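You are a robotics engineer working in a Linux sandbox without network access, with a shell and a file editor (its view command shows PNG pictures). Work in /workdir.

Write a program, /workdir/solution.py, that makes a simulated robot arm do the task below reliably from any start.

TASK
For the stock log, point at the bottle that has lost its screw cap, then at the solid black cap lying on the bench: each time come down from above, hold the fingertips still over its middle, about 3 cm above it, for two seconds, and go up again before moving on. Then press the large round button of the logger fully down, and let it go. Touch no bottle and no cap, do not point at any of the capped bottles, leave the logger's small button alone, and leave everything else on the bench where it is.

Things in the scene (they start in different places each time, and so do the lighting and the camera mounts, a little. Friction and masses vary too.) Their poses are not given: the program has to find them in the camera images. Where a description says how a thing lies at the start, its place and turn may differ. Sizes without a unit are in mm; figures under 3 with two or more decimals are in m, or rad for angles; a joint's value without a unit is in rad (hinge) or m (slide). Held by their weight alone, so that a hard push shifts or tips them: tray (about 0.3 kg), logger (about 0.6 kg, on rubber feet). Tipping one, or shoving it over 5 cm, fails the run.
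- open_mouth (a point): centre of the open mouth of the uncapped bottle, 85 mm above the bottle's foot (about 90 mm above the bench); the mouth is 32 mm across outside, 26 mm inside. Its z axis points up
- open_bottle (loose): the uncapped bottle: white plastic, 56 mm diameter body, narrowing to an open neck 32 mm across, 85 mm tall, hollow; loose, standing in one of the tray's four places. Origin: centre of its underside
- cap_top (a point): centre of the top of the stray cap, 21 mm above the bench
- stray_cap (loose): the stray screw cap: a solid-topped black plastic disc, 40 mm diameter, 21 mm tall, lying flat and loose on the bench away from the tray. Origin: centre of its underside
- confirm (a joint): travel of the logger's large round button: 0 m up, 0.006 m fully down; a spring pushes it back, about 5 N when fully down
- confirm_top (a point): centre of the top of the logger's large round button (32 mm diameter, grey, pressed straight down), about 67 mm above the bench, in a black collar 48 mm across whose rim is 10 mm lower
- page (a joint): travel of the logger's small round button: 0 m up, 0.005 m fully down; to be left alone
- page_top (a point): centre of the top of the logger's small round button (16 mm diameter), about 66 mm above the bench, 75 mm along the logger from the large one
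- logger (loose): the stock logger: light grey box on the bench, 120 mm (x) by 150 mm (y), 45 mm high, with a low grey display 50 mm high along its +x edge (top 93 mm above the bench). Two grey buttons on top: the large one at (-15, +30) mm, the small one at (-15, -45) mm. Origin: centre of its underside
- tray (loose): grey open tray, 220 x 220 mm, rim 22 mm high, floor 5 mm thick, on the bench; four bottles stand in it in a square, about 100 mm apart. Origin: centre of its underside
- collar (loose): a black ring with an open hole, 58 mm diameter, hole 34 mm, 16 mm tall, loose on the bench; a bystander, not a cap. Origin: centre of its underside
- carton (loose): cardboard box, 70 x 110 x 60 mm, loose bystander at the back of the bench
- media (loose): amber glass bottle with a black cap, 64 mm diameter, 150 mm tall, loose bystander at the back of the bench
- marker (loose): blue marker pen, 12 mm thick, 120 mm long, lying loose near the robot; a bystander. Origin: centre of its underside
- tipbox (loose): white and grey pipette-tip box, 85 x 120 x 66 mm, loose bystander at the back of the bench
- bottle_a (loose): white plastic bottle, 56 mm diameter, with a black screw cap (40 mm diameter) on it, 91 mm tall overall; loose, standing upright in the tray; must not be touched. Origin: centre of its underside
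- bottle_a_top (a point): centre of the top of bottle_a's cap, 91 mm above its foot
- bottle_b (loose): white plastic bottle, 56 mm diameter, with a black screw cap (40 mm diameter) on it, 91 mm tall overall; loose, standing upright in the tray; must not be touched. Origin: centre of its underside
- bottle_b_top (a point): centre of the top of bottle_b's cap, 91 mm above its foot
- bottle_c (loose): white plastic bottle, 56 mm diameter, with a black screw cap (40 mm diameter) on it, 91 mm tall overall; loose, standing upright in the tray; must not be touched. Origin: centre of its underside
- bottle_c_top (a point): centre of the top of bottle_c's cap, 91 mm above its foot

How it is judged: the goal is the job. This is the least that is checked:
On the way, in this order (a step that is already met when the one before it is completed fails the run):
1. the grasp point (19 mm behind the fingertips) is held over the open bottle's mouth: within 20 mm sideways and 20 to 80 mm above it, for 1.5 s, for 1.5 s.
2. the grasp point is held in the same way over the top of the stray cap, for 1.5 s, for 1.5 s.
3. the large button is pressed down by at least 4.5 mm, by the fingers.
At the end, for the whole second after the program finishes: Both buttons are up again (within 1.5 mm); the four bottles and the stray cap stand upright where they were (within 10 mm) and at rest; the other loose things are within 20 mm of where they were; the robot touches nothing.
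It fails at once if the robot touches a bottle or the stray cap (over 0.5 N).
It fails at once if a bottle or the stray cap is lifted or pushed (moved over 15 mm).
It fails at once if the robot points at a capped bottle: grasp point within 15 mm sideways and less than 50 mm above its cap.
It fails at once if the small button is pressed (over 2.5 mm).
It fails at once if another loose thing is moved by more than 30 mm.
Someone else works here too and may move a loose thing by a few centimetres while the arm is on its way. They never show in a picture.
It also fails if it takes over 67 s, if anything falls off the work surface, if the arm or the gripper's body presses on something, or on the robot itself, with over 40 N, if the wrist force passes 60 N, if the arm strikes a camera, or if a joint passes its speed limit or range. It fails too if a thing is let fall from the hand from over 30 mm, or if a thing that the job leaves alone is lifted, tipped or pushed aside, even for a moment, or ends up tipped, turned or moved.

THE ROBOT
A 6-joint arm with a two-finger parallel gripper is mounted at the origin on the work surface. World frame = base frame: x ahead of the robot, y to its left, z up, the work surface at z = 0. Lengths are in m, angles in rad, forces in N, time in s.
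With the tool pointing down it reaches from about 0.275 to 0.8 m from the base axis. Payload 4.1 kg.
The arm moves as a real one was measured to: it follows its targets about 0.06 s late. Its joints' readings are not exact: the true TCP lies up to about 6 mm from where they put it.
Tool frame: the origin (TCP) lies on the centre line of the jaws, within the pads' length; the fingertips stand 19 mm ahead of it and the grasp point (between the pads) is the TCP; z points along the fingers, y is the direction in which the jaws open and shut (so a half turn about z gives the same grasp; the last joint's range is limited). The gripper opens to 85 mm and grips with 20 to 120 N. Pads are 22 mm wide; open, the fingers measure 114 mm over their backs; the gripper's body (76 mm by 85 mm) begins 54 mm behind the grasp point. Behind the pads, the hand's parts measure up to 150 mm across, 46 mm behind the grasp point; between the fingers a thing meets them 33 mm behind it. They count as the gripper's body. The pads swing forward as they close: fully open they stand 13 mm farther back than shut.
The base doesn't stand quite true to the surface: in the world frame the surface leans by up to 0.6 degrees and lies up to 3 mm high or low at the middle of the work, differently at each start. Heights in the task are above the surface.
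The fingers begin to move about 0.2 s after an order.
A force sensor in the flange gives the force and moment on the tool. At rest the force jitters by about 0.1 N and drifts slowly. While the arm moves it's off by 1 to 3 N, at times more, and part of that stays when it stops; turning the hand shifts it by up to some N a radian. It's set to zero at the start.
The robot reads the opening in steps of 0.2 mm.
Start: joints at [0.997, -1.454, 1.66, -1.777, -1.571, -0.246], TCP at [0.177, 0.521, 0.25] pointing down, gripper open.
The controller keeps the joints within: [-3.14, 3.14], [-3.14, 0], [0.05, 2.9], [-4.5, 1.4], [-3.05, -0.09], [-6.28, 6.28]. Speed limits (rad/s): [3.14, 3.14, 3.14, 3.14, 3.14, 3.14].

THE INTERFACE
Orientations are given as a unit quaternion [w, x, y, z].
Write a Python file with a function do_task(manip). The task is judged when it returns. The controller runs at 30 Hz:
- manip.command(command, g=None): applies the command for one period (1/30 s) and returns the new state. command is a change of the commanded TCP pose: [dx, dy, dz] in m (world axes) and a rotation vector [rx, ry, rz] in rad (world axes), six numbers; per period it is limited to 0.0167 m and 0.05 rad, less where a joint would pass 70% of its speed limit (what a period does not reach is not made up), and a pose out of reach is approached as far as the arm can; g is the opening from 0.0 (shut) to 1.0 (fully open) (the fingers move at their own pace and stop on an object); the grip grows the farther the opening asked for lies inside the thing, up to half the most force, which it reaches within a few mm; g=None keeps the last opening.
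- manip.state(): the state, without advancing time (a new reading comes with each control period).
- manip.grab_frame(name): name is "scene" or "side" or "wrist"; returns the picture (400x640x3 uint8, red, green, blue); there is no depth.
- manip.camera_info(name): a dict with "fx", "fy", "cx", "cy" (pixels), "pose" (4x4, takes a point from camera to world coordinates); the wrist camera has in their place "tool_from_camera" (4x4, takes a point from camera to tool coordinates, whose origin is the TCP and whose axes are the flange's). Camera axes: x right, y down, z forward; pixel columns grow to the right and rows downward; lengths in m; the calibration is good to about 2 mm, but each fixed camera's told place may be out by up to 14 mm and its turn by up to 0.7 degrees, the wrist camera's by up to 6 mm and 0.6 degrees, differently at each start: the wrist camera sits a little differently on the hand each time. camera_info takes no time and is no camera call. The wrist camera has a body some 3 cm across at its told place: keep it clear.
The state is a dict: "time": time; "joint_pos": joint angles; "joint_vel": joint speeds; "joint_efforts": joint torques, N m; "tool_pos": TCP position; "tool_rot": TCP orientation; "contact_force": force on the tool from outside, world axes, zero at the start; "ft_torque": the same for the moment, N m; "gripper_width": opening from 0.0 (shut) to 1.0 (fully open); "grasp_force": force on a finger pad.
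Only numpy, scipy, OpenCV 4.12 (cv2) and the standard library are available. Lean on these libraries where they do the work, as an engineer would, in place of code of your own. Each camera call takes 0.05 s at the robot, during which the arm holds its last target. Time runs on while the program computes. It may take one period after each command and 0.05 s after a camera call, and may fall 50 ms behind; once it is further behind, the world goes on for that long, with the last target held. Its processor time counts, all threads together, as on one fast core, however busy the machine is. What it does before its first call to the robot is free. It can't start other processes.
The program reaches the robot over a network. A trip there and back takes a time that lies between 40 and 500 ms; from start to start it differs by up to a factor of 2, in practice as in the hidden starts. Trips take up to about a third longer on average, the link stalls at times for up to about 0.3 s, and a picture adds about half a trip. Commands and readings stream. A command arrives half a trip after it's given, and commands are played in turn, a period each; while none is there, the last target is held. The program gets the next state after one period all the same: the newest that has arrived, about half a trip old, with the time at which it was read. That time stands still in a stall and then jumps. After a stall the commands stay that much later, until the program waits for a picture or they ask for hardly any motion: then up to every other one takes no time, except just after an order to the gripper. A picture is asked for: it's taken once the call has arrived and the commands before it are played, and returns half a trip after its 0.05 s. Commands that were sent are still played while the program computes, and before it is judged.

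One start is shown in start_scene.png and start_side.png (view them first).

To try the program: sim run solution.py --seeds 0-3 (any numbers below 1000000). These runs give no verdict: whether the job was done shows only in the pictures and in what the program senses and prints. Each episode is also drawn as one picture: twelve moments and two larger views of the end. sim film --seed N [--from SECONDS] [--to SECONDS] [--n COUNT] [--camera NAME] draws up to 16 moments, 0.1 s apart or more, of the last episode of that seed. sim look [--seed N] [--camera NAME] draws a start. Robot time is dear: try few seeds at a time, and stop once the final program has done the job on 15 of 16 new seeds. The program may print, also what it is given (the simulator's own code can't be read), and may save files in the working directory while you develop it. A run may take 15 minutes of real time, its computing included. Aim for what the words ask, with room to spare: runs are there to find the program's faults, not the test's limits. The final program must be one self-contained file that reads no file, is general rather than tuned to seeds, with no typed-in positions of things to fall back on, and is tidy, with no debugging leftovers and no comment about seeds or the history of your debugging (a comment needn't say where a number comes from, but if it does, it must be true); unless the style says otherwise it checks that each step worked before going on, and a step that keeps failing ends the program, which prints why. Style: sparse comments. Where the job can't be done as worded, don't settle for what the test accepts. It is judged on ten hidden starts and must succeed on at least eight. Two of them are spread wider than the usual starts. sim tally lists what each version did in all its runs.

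View /workdir/start_scene.png

View /workdir/start_side.png

```bash
cd /workdir; ls -la; sim --help; sim run --help; sim look --help; sim film --help; nproc; python3 -V
```

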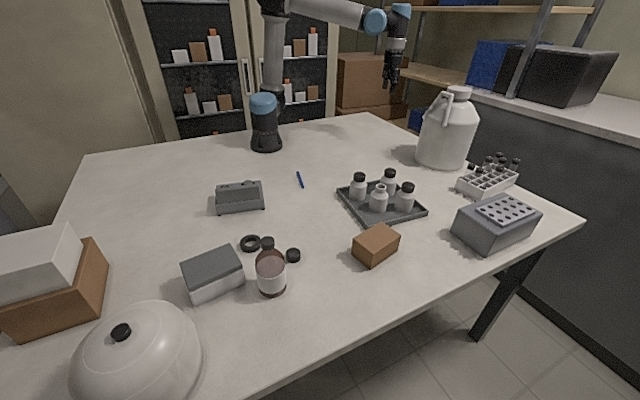

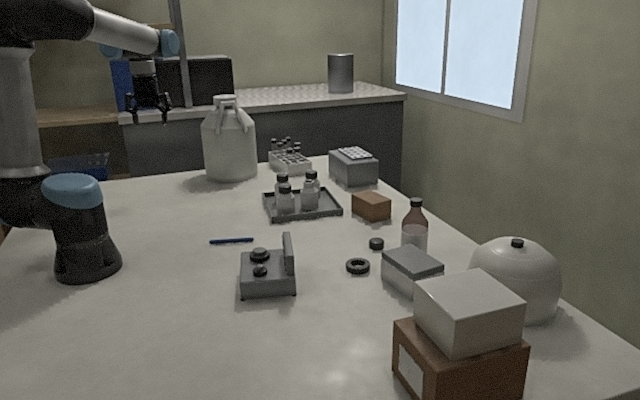

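```text
total 748
drwxr-xr-x  3 agent agent   4096 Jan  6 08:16 .
drwxr-xr-x 23 root  root    4096 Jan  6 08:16 ..
drwxr-xr-x  2 agent agent   4096 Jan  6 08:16 pics
-rw-r--r--  1 agent agent 383300 Jan  1  1970 start_scene.png
-rw-r--r--  1 agent agent 368101 Jan  1  1970 start_side.png
usage: sim [-h] {run,look,film,tally} ...

positional arguments:
  {run,look,film,tally}

options:
  -h, --help            show this help message and exit
usage: sim run [-h] [--seeds SEEDS] [--film] program

positional arguments:
  program

options:
  -h, --help     show this help message and exit
  --seeds SEEDS
  --film
usage: sim look [-h] [--seed SEED] [--camera CAMERA]

options:
  -h, --help       show this help message and exit
  --seed SEED
  --camera CAMERA
usage: sim film [-h] [--seed SEED] [--from START] [--to STOP] [--n N]
                [--camera CAMERA]

options:
  -h, --help       show this help message and exit
  --seed SEED
  --from START
  --to STOP
  --n N
  --camera CAMERA
4
Python 3.13.15
```

```bash
cd /workdir; for s in 0 1 2 3 4 5; do sim look --seed $s; done; sim look --seed 0 --camera wrist; ls pics; sim tally
```

```text
picture: /workdir/pics/look_1.png
picture: /workdir/pics/look_2.png
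picture: /workdir/pics/look_3.png
picture: /workdir/pics/look_4.png
picture: /workdir/pics/look_5.png
picture: /workdir/pics/look_6.png
picture: /workdir/pics/look_7.png
look_1.png
look_2.png
look_3.png
look_4.png
look_5.png
look_6.png
look_7.png
no runs yet
```

```bash
cd /workdir; python3 -c "
import cv2,numpy as np
im=[cv2.imread(f'pics/look_{i}.png') for i in range(1,8)]
print([i.shape for i in im])
cv2.imwrite('m.png',np.vstack([np.hstack(im[0:2]),np.hstack(im[2:4]),np.hstack(im[4:6])]))"
```

View /workdir/m.png

View /workdir/pics/look_7.png

```text
[(400, 640, 3), (400, 640, 3), (400, 640, 3), (400, 640, 3), (400, 640, 3), (400, 640, 3), (400, 640, 3)]
```

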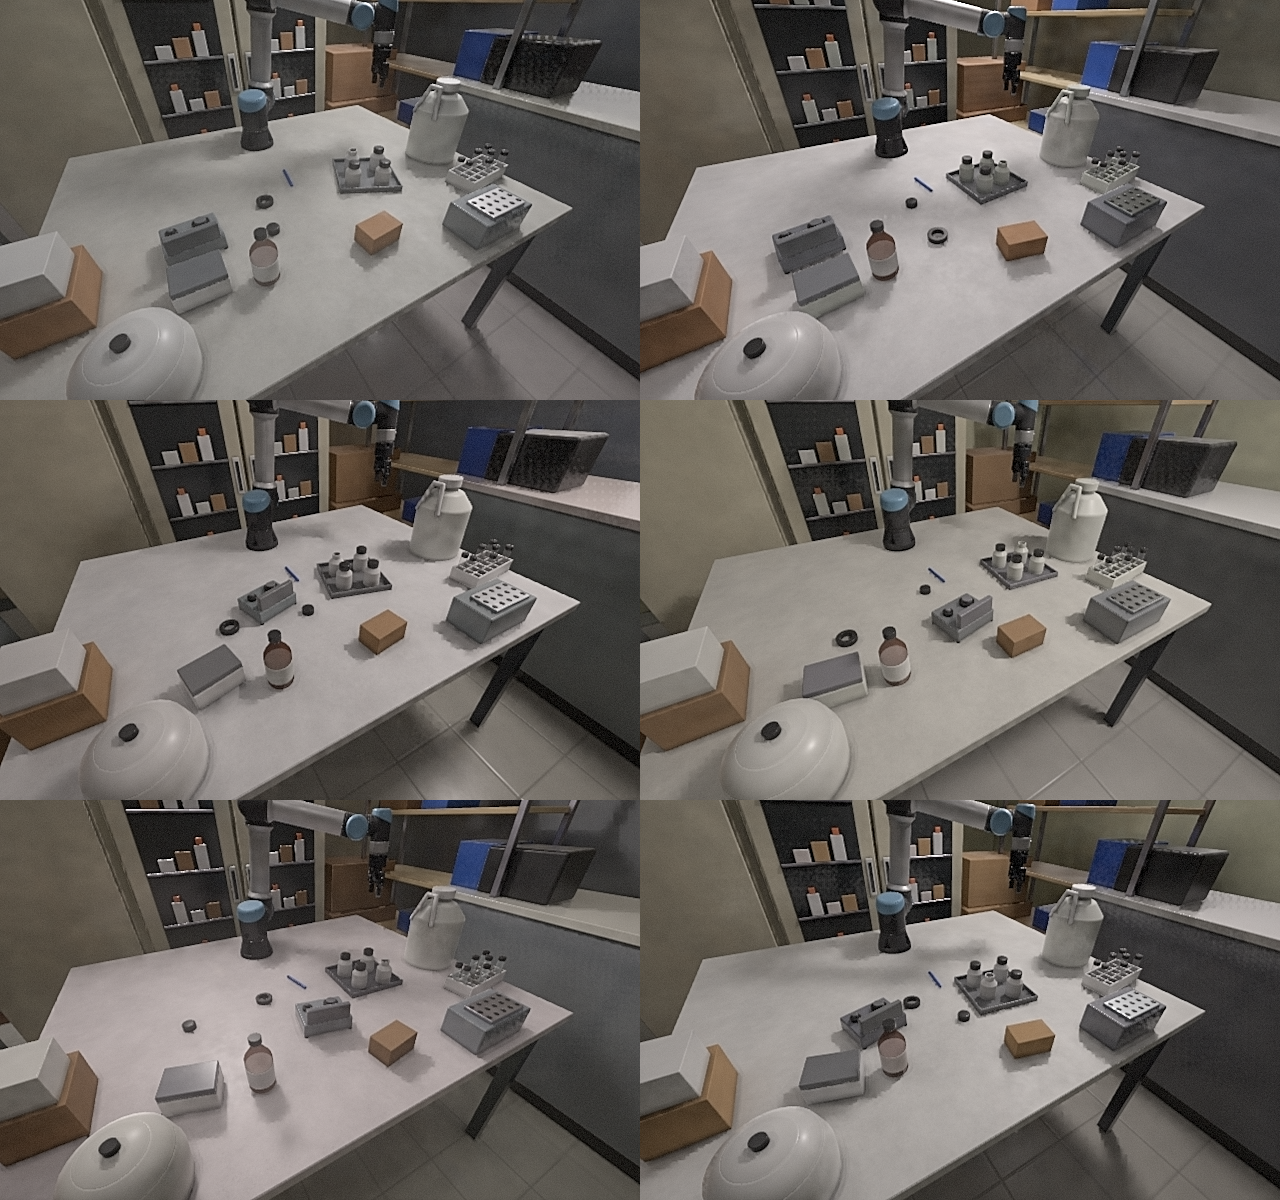

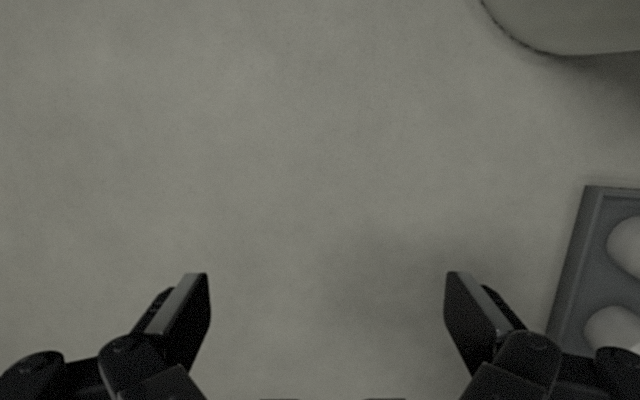

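```bash
cd /workdir; mkdir -p dev data; cat > dev/p0.py <<'E'
import numpy as np
def do_task(m):
    np.set_printoptions(precision=4,suppress=True)
    for c in ("scene","side","wrist"): print(c,m.camera_info(c))
    print(m.state())
    for i in range(3):
        m.grab_frame("wrist"); print(m.state()["time"])
    for i in range(10): print(m.command([0]*6)["time"])
E
sim run dev/p0.py --seeds 0
```

```text
seed 0: ran (2.22 s)
  peaks (forces smoothed over 0.04 s; joint_speed as a share of its limit): {'wrist_N': 0.03, 'joint_speed': 0.0}
  printed:
    scene {'fx': 270.3520521680851, 'fy': 270.3520521680851, 'cx': 315.76876709232425, 'cy': 195.8814190585858, 'pose': array([[ 0.4854,  0.511 , -0.7094,  1.149 ],
           [ 0.8742, -0.2734,  0.4013, -0.3317],
           [ 0.0112, -0.8149, -0.5795,  0.5579],
           [ 0.    ,  0.    ,  0.    ,  1.    ]])}
    side {'fx': 471.4035353677418, 'fy': 471.4035353677418, 'cx': 318.970424906222, 'cy': 201.02023419827972, 'pose': array([[ 0.9504, -0.1057,  0.2925,  0.2186],
           [-0.311 , -0.325 ,  0.8931, -1.1473],
           [ 0.0006, -0.9398, -0.3418,  0.5148],
           [ 0.    ,  0.    ,  0.    ,  1.    ]])}
    wrist {'fx': 394.01095757367375, 'fy': 394.01095757367375, 'cx': 322.86466849854924, 'cy': 194.68369411543713, 'tool_from_camera': array([[-0.0003, -0.9588, -0.2839,  0.0714],
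           [ 1.    , -0.0006,  0.0007,  0.0008],
           [-0.0008, -0.2839,  0.9588, -0.1238],
           [ 0.    ,  0.    ,  0.    ,  1.    ]])}
    {'time': 0.0, 'joint_pos': array([ 0.9969, -1.4535,  1.66  , -1.7773, -1.5708, -0.2462]), 'joint_vel': array([ 0.0016, -0.0009, -0.0029, -0.0018, -0.003 , -0.0001]), 'joint_efforts': array([ -0.0167, -28.1265, -22.6449,  -2.5169,  -0.0055,   0.0019]), 'tool_pos': array([0.1771, 0.5207, 0.2503]), 'tool_rot': array([ 0.    ,  0.813 ,  0.5823, -0.    ]), 'contact_force': array([0., 0., 0.]), 'ft_torque': array([-0.0001, -0.0013,  0.0008]), 'grasp_force': 0.0, 'gripper_width': 1.0001405152224825}
    0.1333
    0.2667
    0.4833
    0.5
    0.5333
    0.5833
    0.6083
    0.6417
    0.6833
    0.7167
    0.7167
    0.775
    0.8083
seed 0 drawn, picture: /workdir/pics/film_1_0.png
1 run
```

```bash
cd /workdir; cat > dev/bp.py <<'E'
import numpy as np
P=np.array([[ 0.4854,  0.511 , -0.7094,  1.149 ],[ 0.8742, -0.2734,  0.4013, -0.3317],[ 0.0112, -0.8149, -0.5795,  0.5579]])
def bp(u,v,z):
    d=P[:,:3]@[(u-315.8)/270.35,(v-195.9)/270.35,1]; return (P[:,3]+d*(z-P[2,3])/d[2]).round(3)
for n,a in dict(tray=(367,176,.01),cap=(273,227,.02),ring=(265,200,.016),btn=(199,219,.067),media=(265,276,0),mediatop=(260,232,.15),carton=(378,226,.06),tip=(198,272,.066),dewar=(433,153,0),dewartop=(449,81,.28),rack=(476,178,0),block=(485,222,0.03),dome=(120,342,.17),boxes=(30,262,.2),marker=(288,178,0)).items(): print(n,bp(*a))
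E
python3 dev/bp.py
```

```text
tray [0.455 0.29  0.01 ]
cap [ 0.569 -0.147  0.02 ]
ring [ 0.426 -0.119  0.016]
btn [ 0.492 -0.332  0.067]
media [ 0.709 -0.226  0.   ]
mediatop [ 0.711 -0.223  0.15 ]
carton [0.746 0.095 0.06 ]
tip [ 0.679 -0.366  0.066]
dewar [0.422 0.7   0.   ]
dewartop [0.31  0.826 0.28 ]
rack [0.659 0.676 0.   ]
block [0.86  0.416 0.03 ]
dome [ 0.853 -0.475  0.17 ]
boxes [ 0.652 -0.599  0.2  ]
marker [0.309 0.017 0.   ]
```

```bash
cd /workdir; cat > dev/p1.py <<'E'
import numpy as np, pickle, time
from scipy.spatial.transform import Rotation as Rot
def rot(q): return Rot.from_quat(np.roll(q,-1))
def down(yaw): return Rot.from_euler("z",yaw)*Rot.from_euler("x",np.pi)
def do_task(m):
    s=m.state(); cur=[s["tool_pos"].copy(),rot(s["tool_rot"])]
    out=[]
    def move(p,R,g=None):
        d=np.array(p)-cur[0]; w=(R*cur[1].inv()).as_rotvec()
        n=int(30*max(.4,np.linalg.norm(d)/.2,np.linalg.norm(w)/.7))
        t=np.linspace(0,1,n+1); u=np.diff(t**3*(10-15*t+6*t*t))
        for k in u: m.command(np.r_[d*k,w*k],g)
        cur[:]=[np.array(p),R]
        for _ in range(8): m.command(np.zeros(6))
    def look():
        im=m.grab_frame("wrist"); s=m.state(); out.append((im,s)); print(s["time"],s["tool_pos"]-cur[0],s["gripper_width"],(rot(s["tool_rot"])*cur[1].inv()).magnitude())
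    look()
    move([.50,.28,.38],down(0)); look()
    move([.56,0,.38],down(0),0.); look()
    move([.54,-.28,.38],down(0)); look()
    pickle.dump((m.camera_info("wrist"),out),open(f"data/s_{time.time():.0f}_{np.random.default_rng().integers(1000)}.pkl","wb"))
E
sim run dev/p1.py --seeds 0-2; ls data
cat > dev/mont.py <<'E'
import sys,pickle,cv2,numpy as np
rows=[np.hstack([o[0][...,::-1] for o in pickle.load(open(f,'rb'))[1][1:]]) for f in sys.argv[1:]]
cv2.imwrite('m.png',np.vstack(rows))
E
python3 dev/mont.py data/s_*
```

View /workdir/m.png

```text
seed 0: ran (7.75 s)
  peaks (forces smoothed over 0.04 s; joint_speed as a share of its limit): {'wrist_N': 1.1, 'joint_speed': 0.22}
  printed:
    0.1333 [-1.86039448e-05  1.22151826e-05  1.04080706e-05] 1.0001405152224825 2.939360936252831e-05
    2.7167 [-1.59333940e-05  1.79101053e-05 -3.60064592e-05] 1.0001405152224825 8.391590631339258e-05
    4.55 [ 3.13175055e-06  3.50524105e-06 -2.94243403e-06] 0.0 4.1505039918459546e-05
    6.4167 [-2.08884635e-06  4.38440272e-06 -1.30023975e-05] 0.0 3.713255778892678e-05
seed 1: ran (7.56 s)
  peaks (forces smoothed over 0.04 s; joint_speed as a share of its limit): {'wrist_N': 3.65, 'joint_speed': 0.22}
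  printed:
    0.1 [-6.38589214e-06 -3.71100638e-06 -1.98057569e-05] 1.0001405152224825 6.118823819104693e-05
    2.6 [1.14145724e-05 9.98041866e-07 6.46876289e-06] 1.0001405152224825 2.1966203677646305e-05
    4.4167 [-5.27404197e-06  2.25923824e-05  8.65445294e-06] 0.0 4.217236074278438e-05
    6.2333 [-1.30028026e-06 -1.88992066e-05  1.01000991e-05] 0.0 2.520507426291874e-05
seed 2: ran (7.67 s)
  peaks (forces smoothed over 0.04 s; joint_speed as a share of its limit): {'wrist_N': 1.68, 'joint_speed': 0.22}
  printed:
    0.2083 [ 2.92466652e-05 -8.08649748e-06 -6.40090546e-06] 1.0001405152224825 2.9395134295759767e-05
    2.725 [ 1.86990788e-05 -7.06863283e-06  1.61402935e-05] 1.0001405152224825 5.709305664177823e-05
    4.5417 [ 2.27727820e-05  1.21052799e-05 -5.57953312e-06] 0.0 4.150510467771377e-05
    6.35 [ 5.83495405e-06 -3.62291374e-06 -4.06885940e-06] 0.0 3.115063626460365e-05
seed 0 drawn, picture: /workdir/pics/film_4_0.png
seed 1 drawn, picture: /workdir/pics/film_4_1.png
seed 2 drawn, picture: /workdir/pics/film_4_2.png
3 run
s_1799223572_988.pkl
s_1799223573_43.pkl
s_1799223573_828.pkl
```

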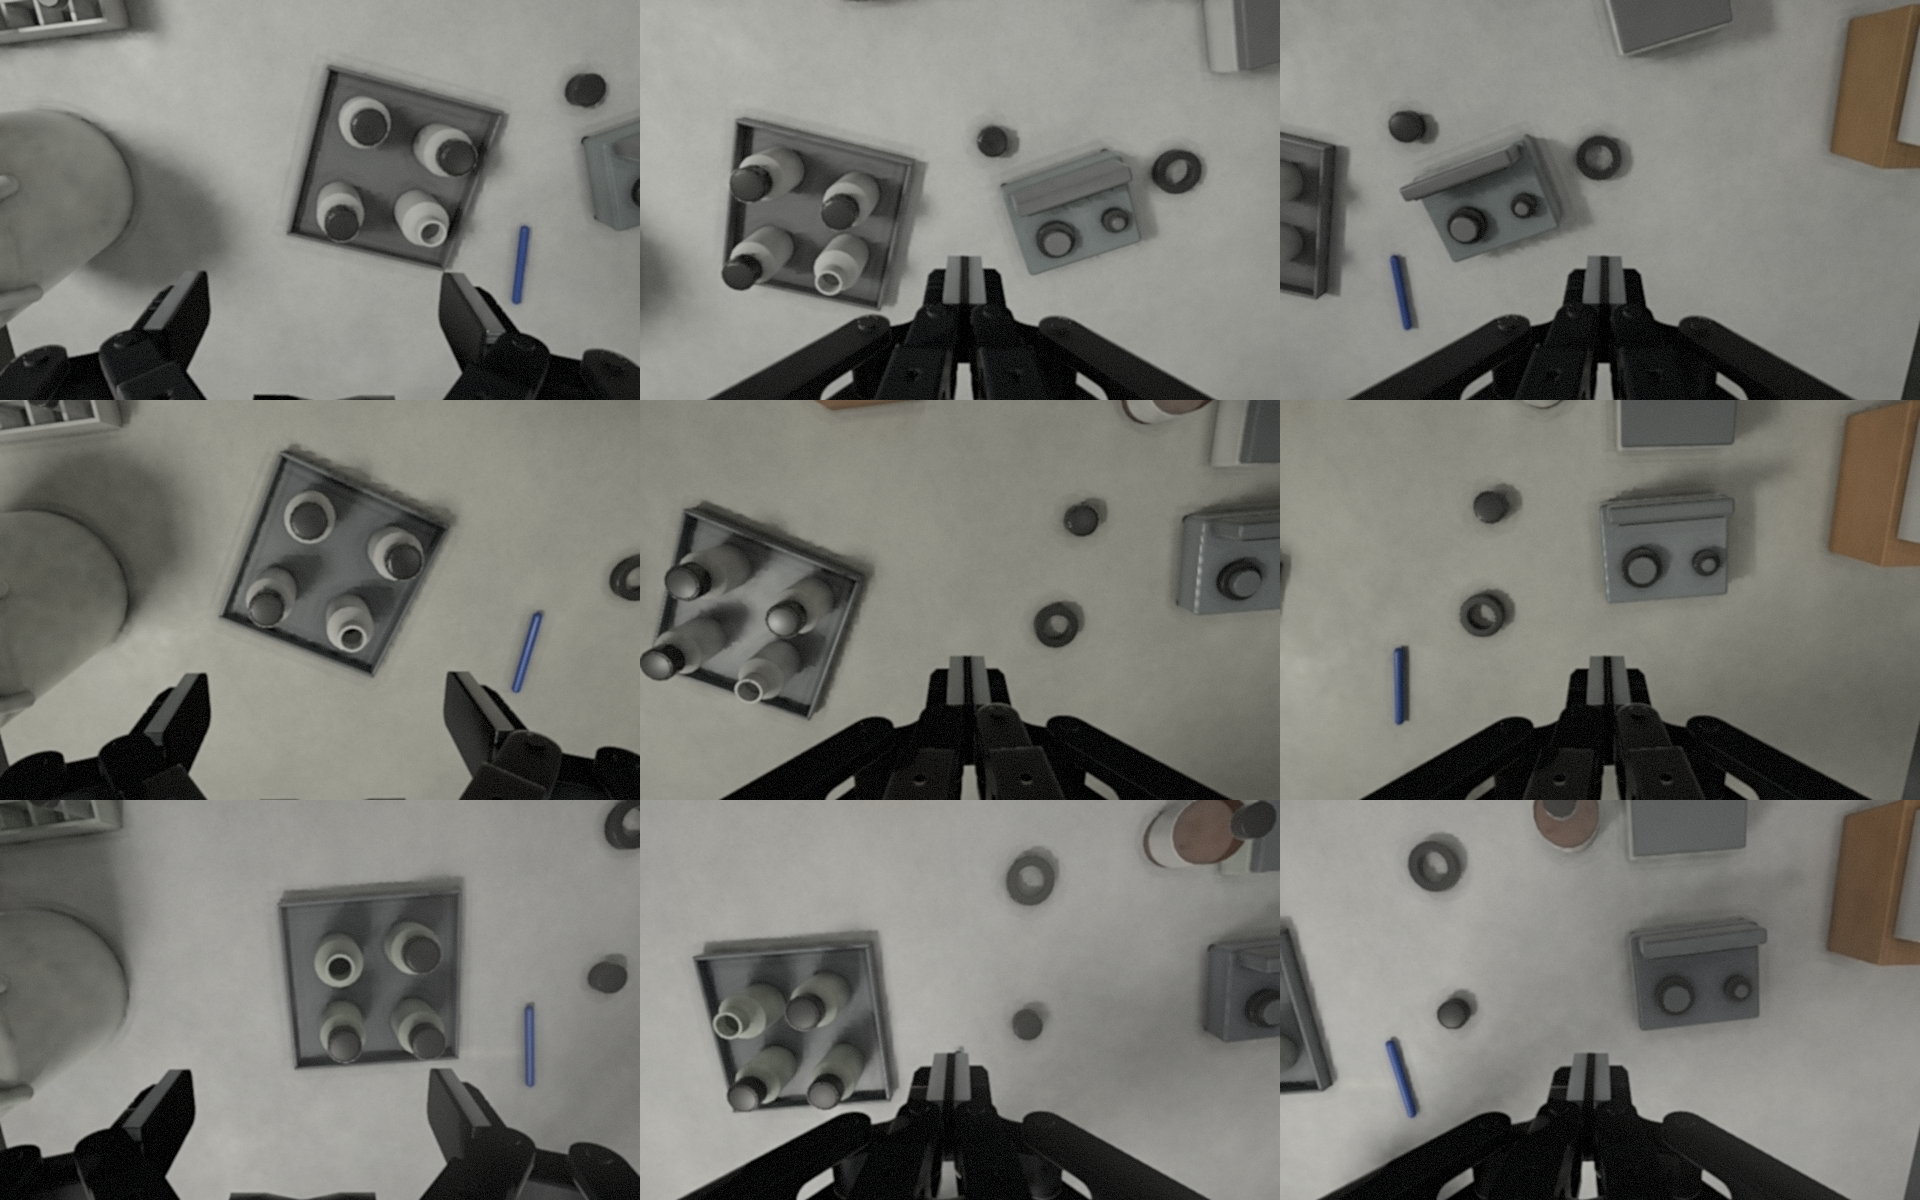

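```bash
cd /workdir; cat > dev/z.py <<'E'
import glob,pickle,cv2,numpy as np
fs=sorted(glob.glob('data/s_*'))
D=[pickle.load(open(f,'rb')) for f in fs]
for d in D: print(d[0]['fx'],d[0]['cx'],d[0]['cy'],d[0]['tool_from_camera'][:3].round(4))
def crop(i,k,u,v,r=40): return cv2.resize(cv2.getRectSubPix(D[i][1][k][0][...,::-1].copy(),(2*r,2*r),(u,v)),(320,320),interpolation=cv2.INTER_CUBIC)
L=[(0,1,428,228),(0,2,190,272),(0,2,352,141),(0,2,416,240),(0,3,186,225),(0,2,325,275),
(1,1,350,233),(1,2,110,288),(1,3,210,106),(1,3,362,166),(1,3,203,213),(1,2,327,275),
(2,1,340,165),(2,2,92,222),(2,3,173,212),(2,3,396,196),(2,2,600,208),(2,2,311,272)]
c=[crop(*l) for l in L]
cv2.imwrite('m.png',np.vstack([np.hstack(c[i*6:i*6+6]) for i in range(3)]))
c=[crop(i,0,u,290,40) for i in range(3) for u in (190,455)]
cv2.imwrite('m2.png',np.hstack(c))
E
python3 dev/z.py
```

View /workdir/m.png

View /workdir/m2.png

```text
394.01095757367375 322.86466849854924 194.68369411543713 [[-3.000e-04 -9.588e-01 -2.839e-01  7.140e-02]
 [ 1.000e+00 -6.000e-04  7.000e-04  8.000e-04]
 [-8.000e-04 -2.839e-01  9.588e-01 -1.238e-01]]
394.01095757367375 322.86466849854924 194.68369411543713 [[-3.000e-04 -9.588e-01 -2.839e-01  7.140e-02]
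 [ 1.000e+00 -6.000e-04  7.000e-04  8.000e-04]
 [-8.000e-04 -2.839e-01  9.588e-01 -1.238e-01]]
394.01095757367375 322.86466849854924 194.68369411543713 [[-3.000e-04 -9.588e-01 -2.839e-01  7.140e-02]
 [ 1.000e+00 -6.000e-04  7.000e-04  8.000e-04]
 [-8.000e-04 -2.839e-01  9.588e-01 -1.238e-01]]
```

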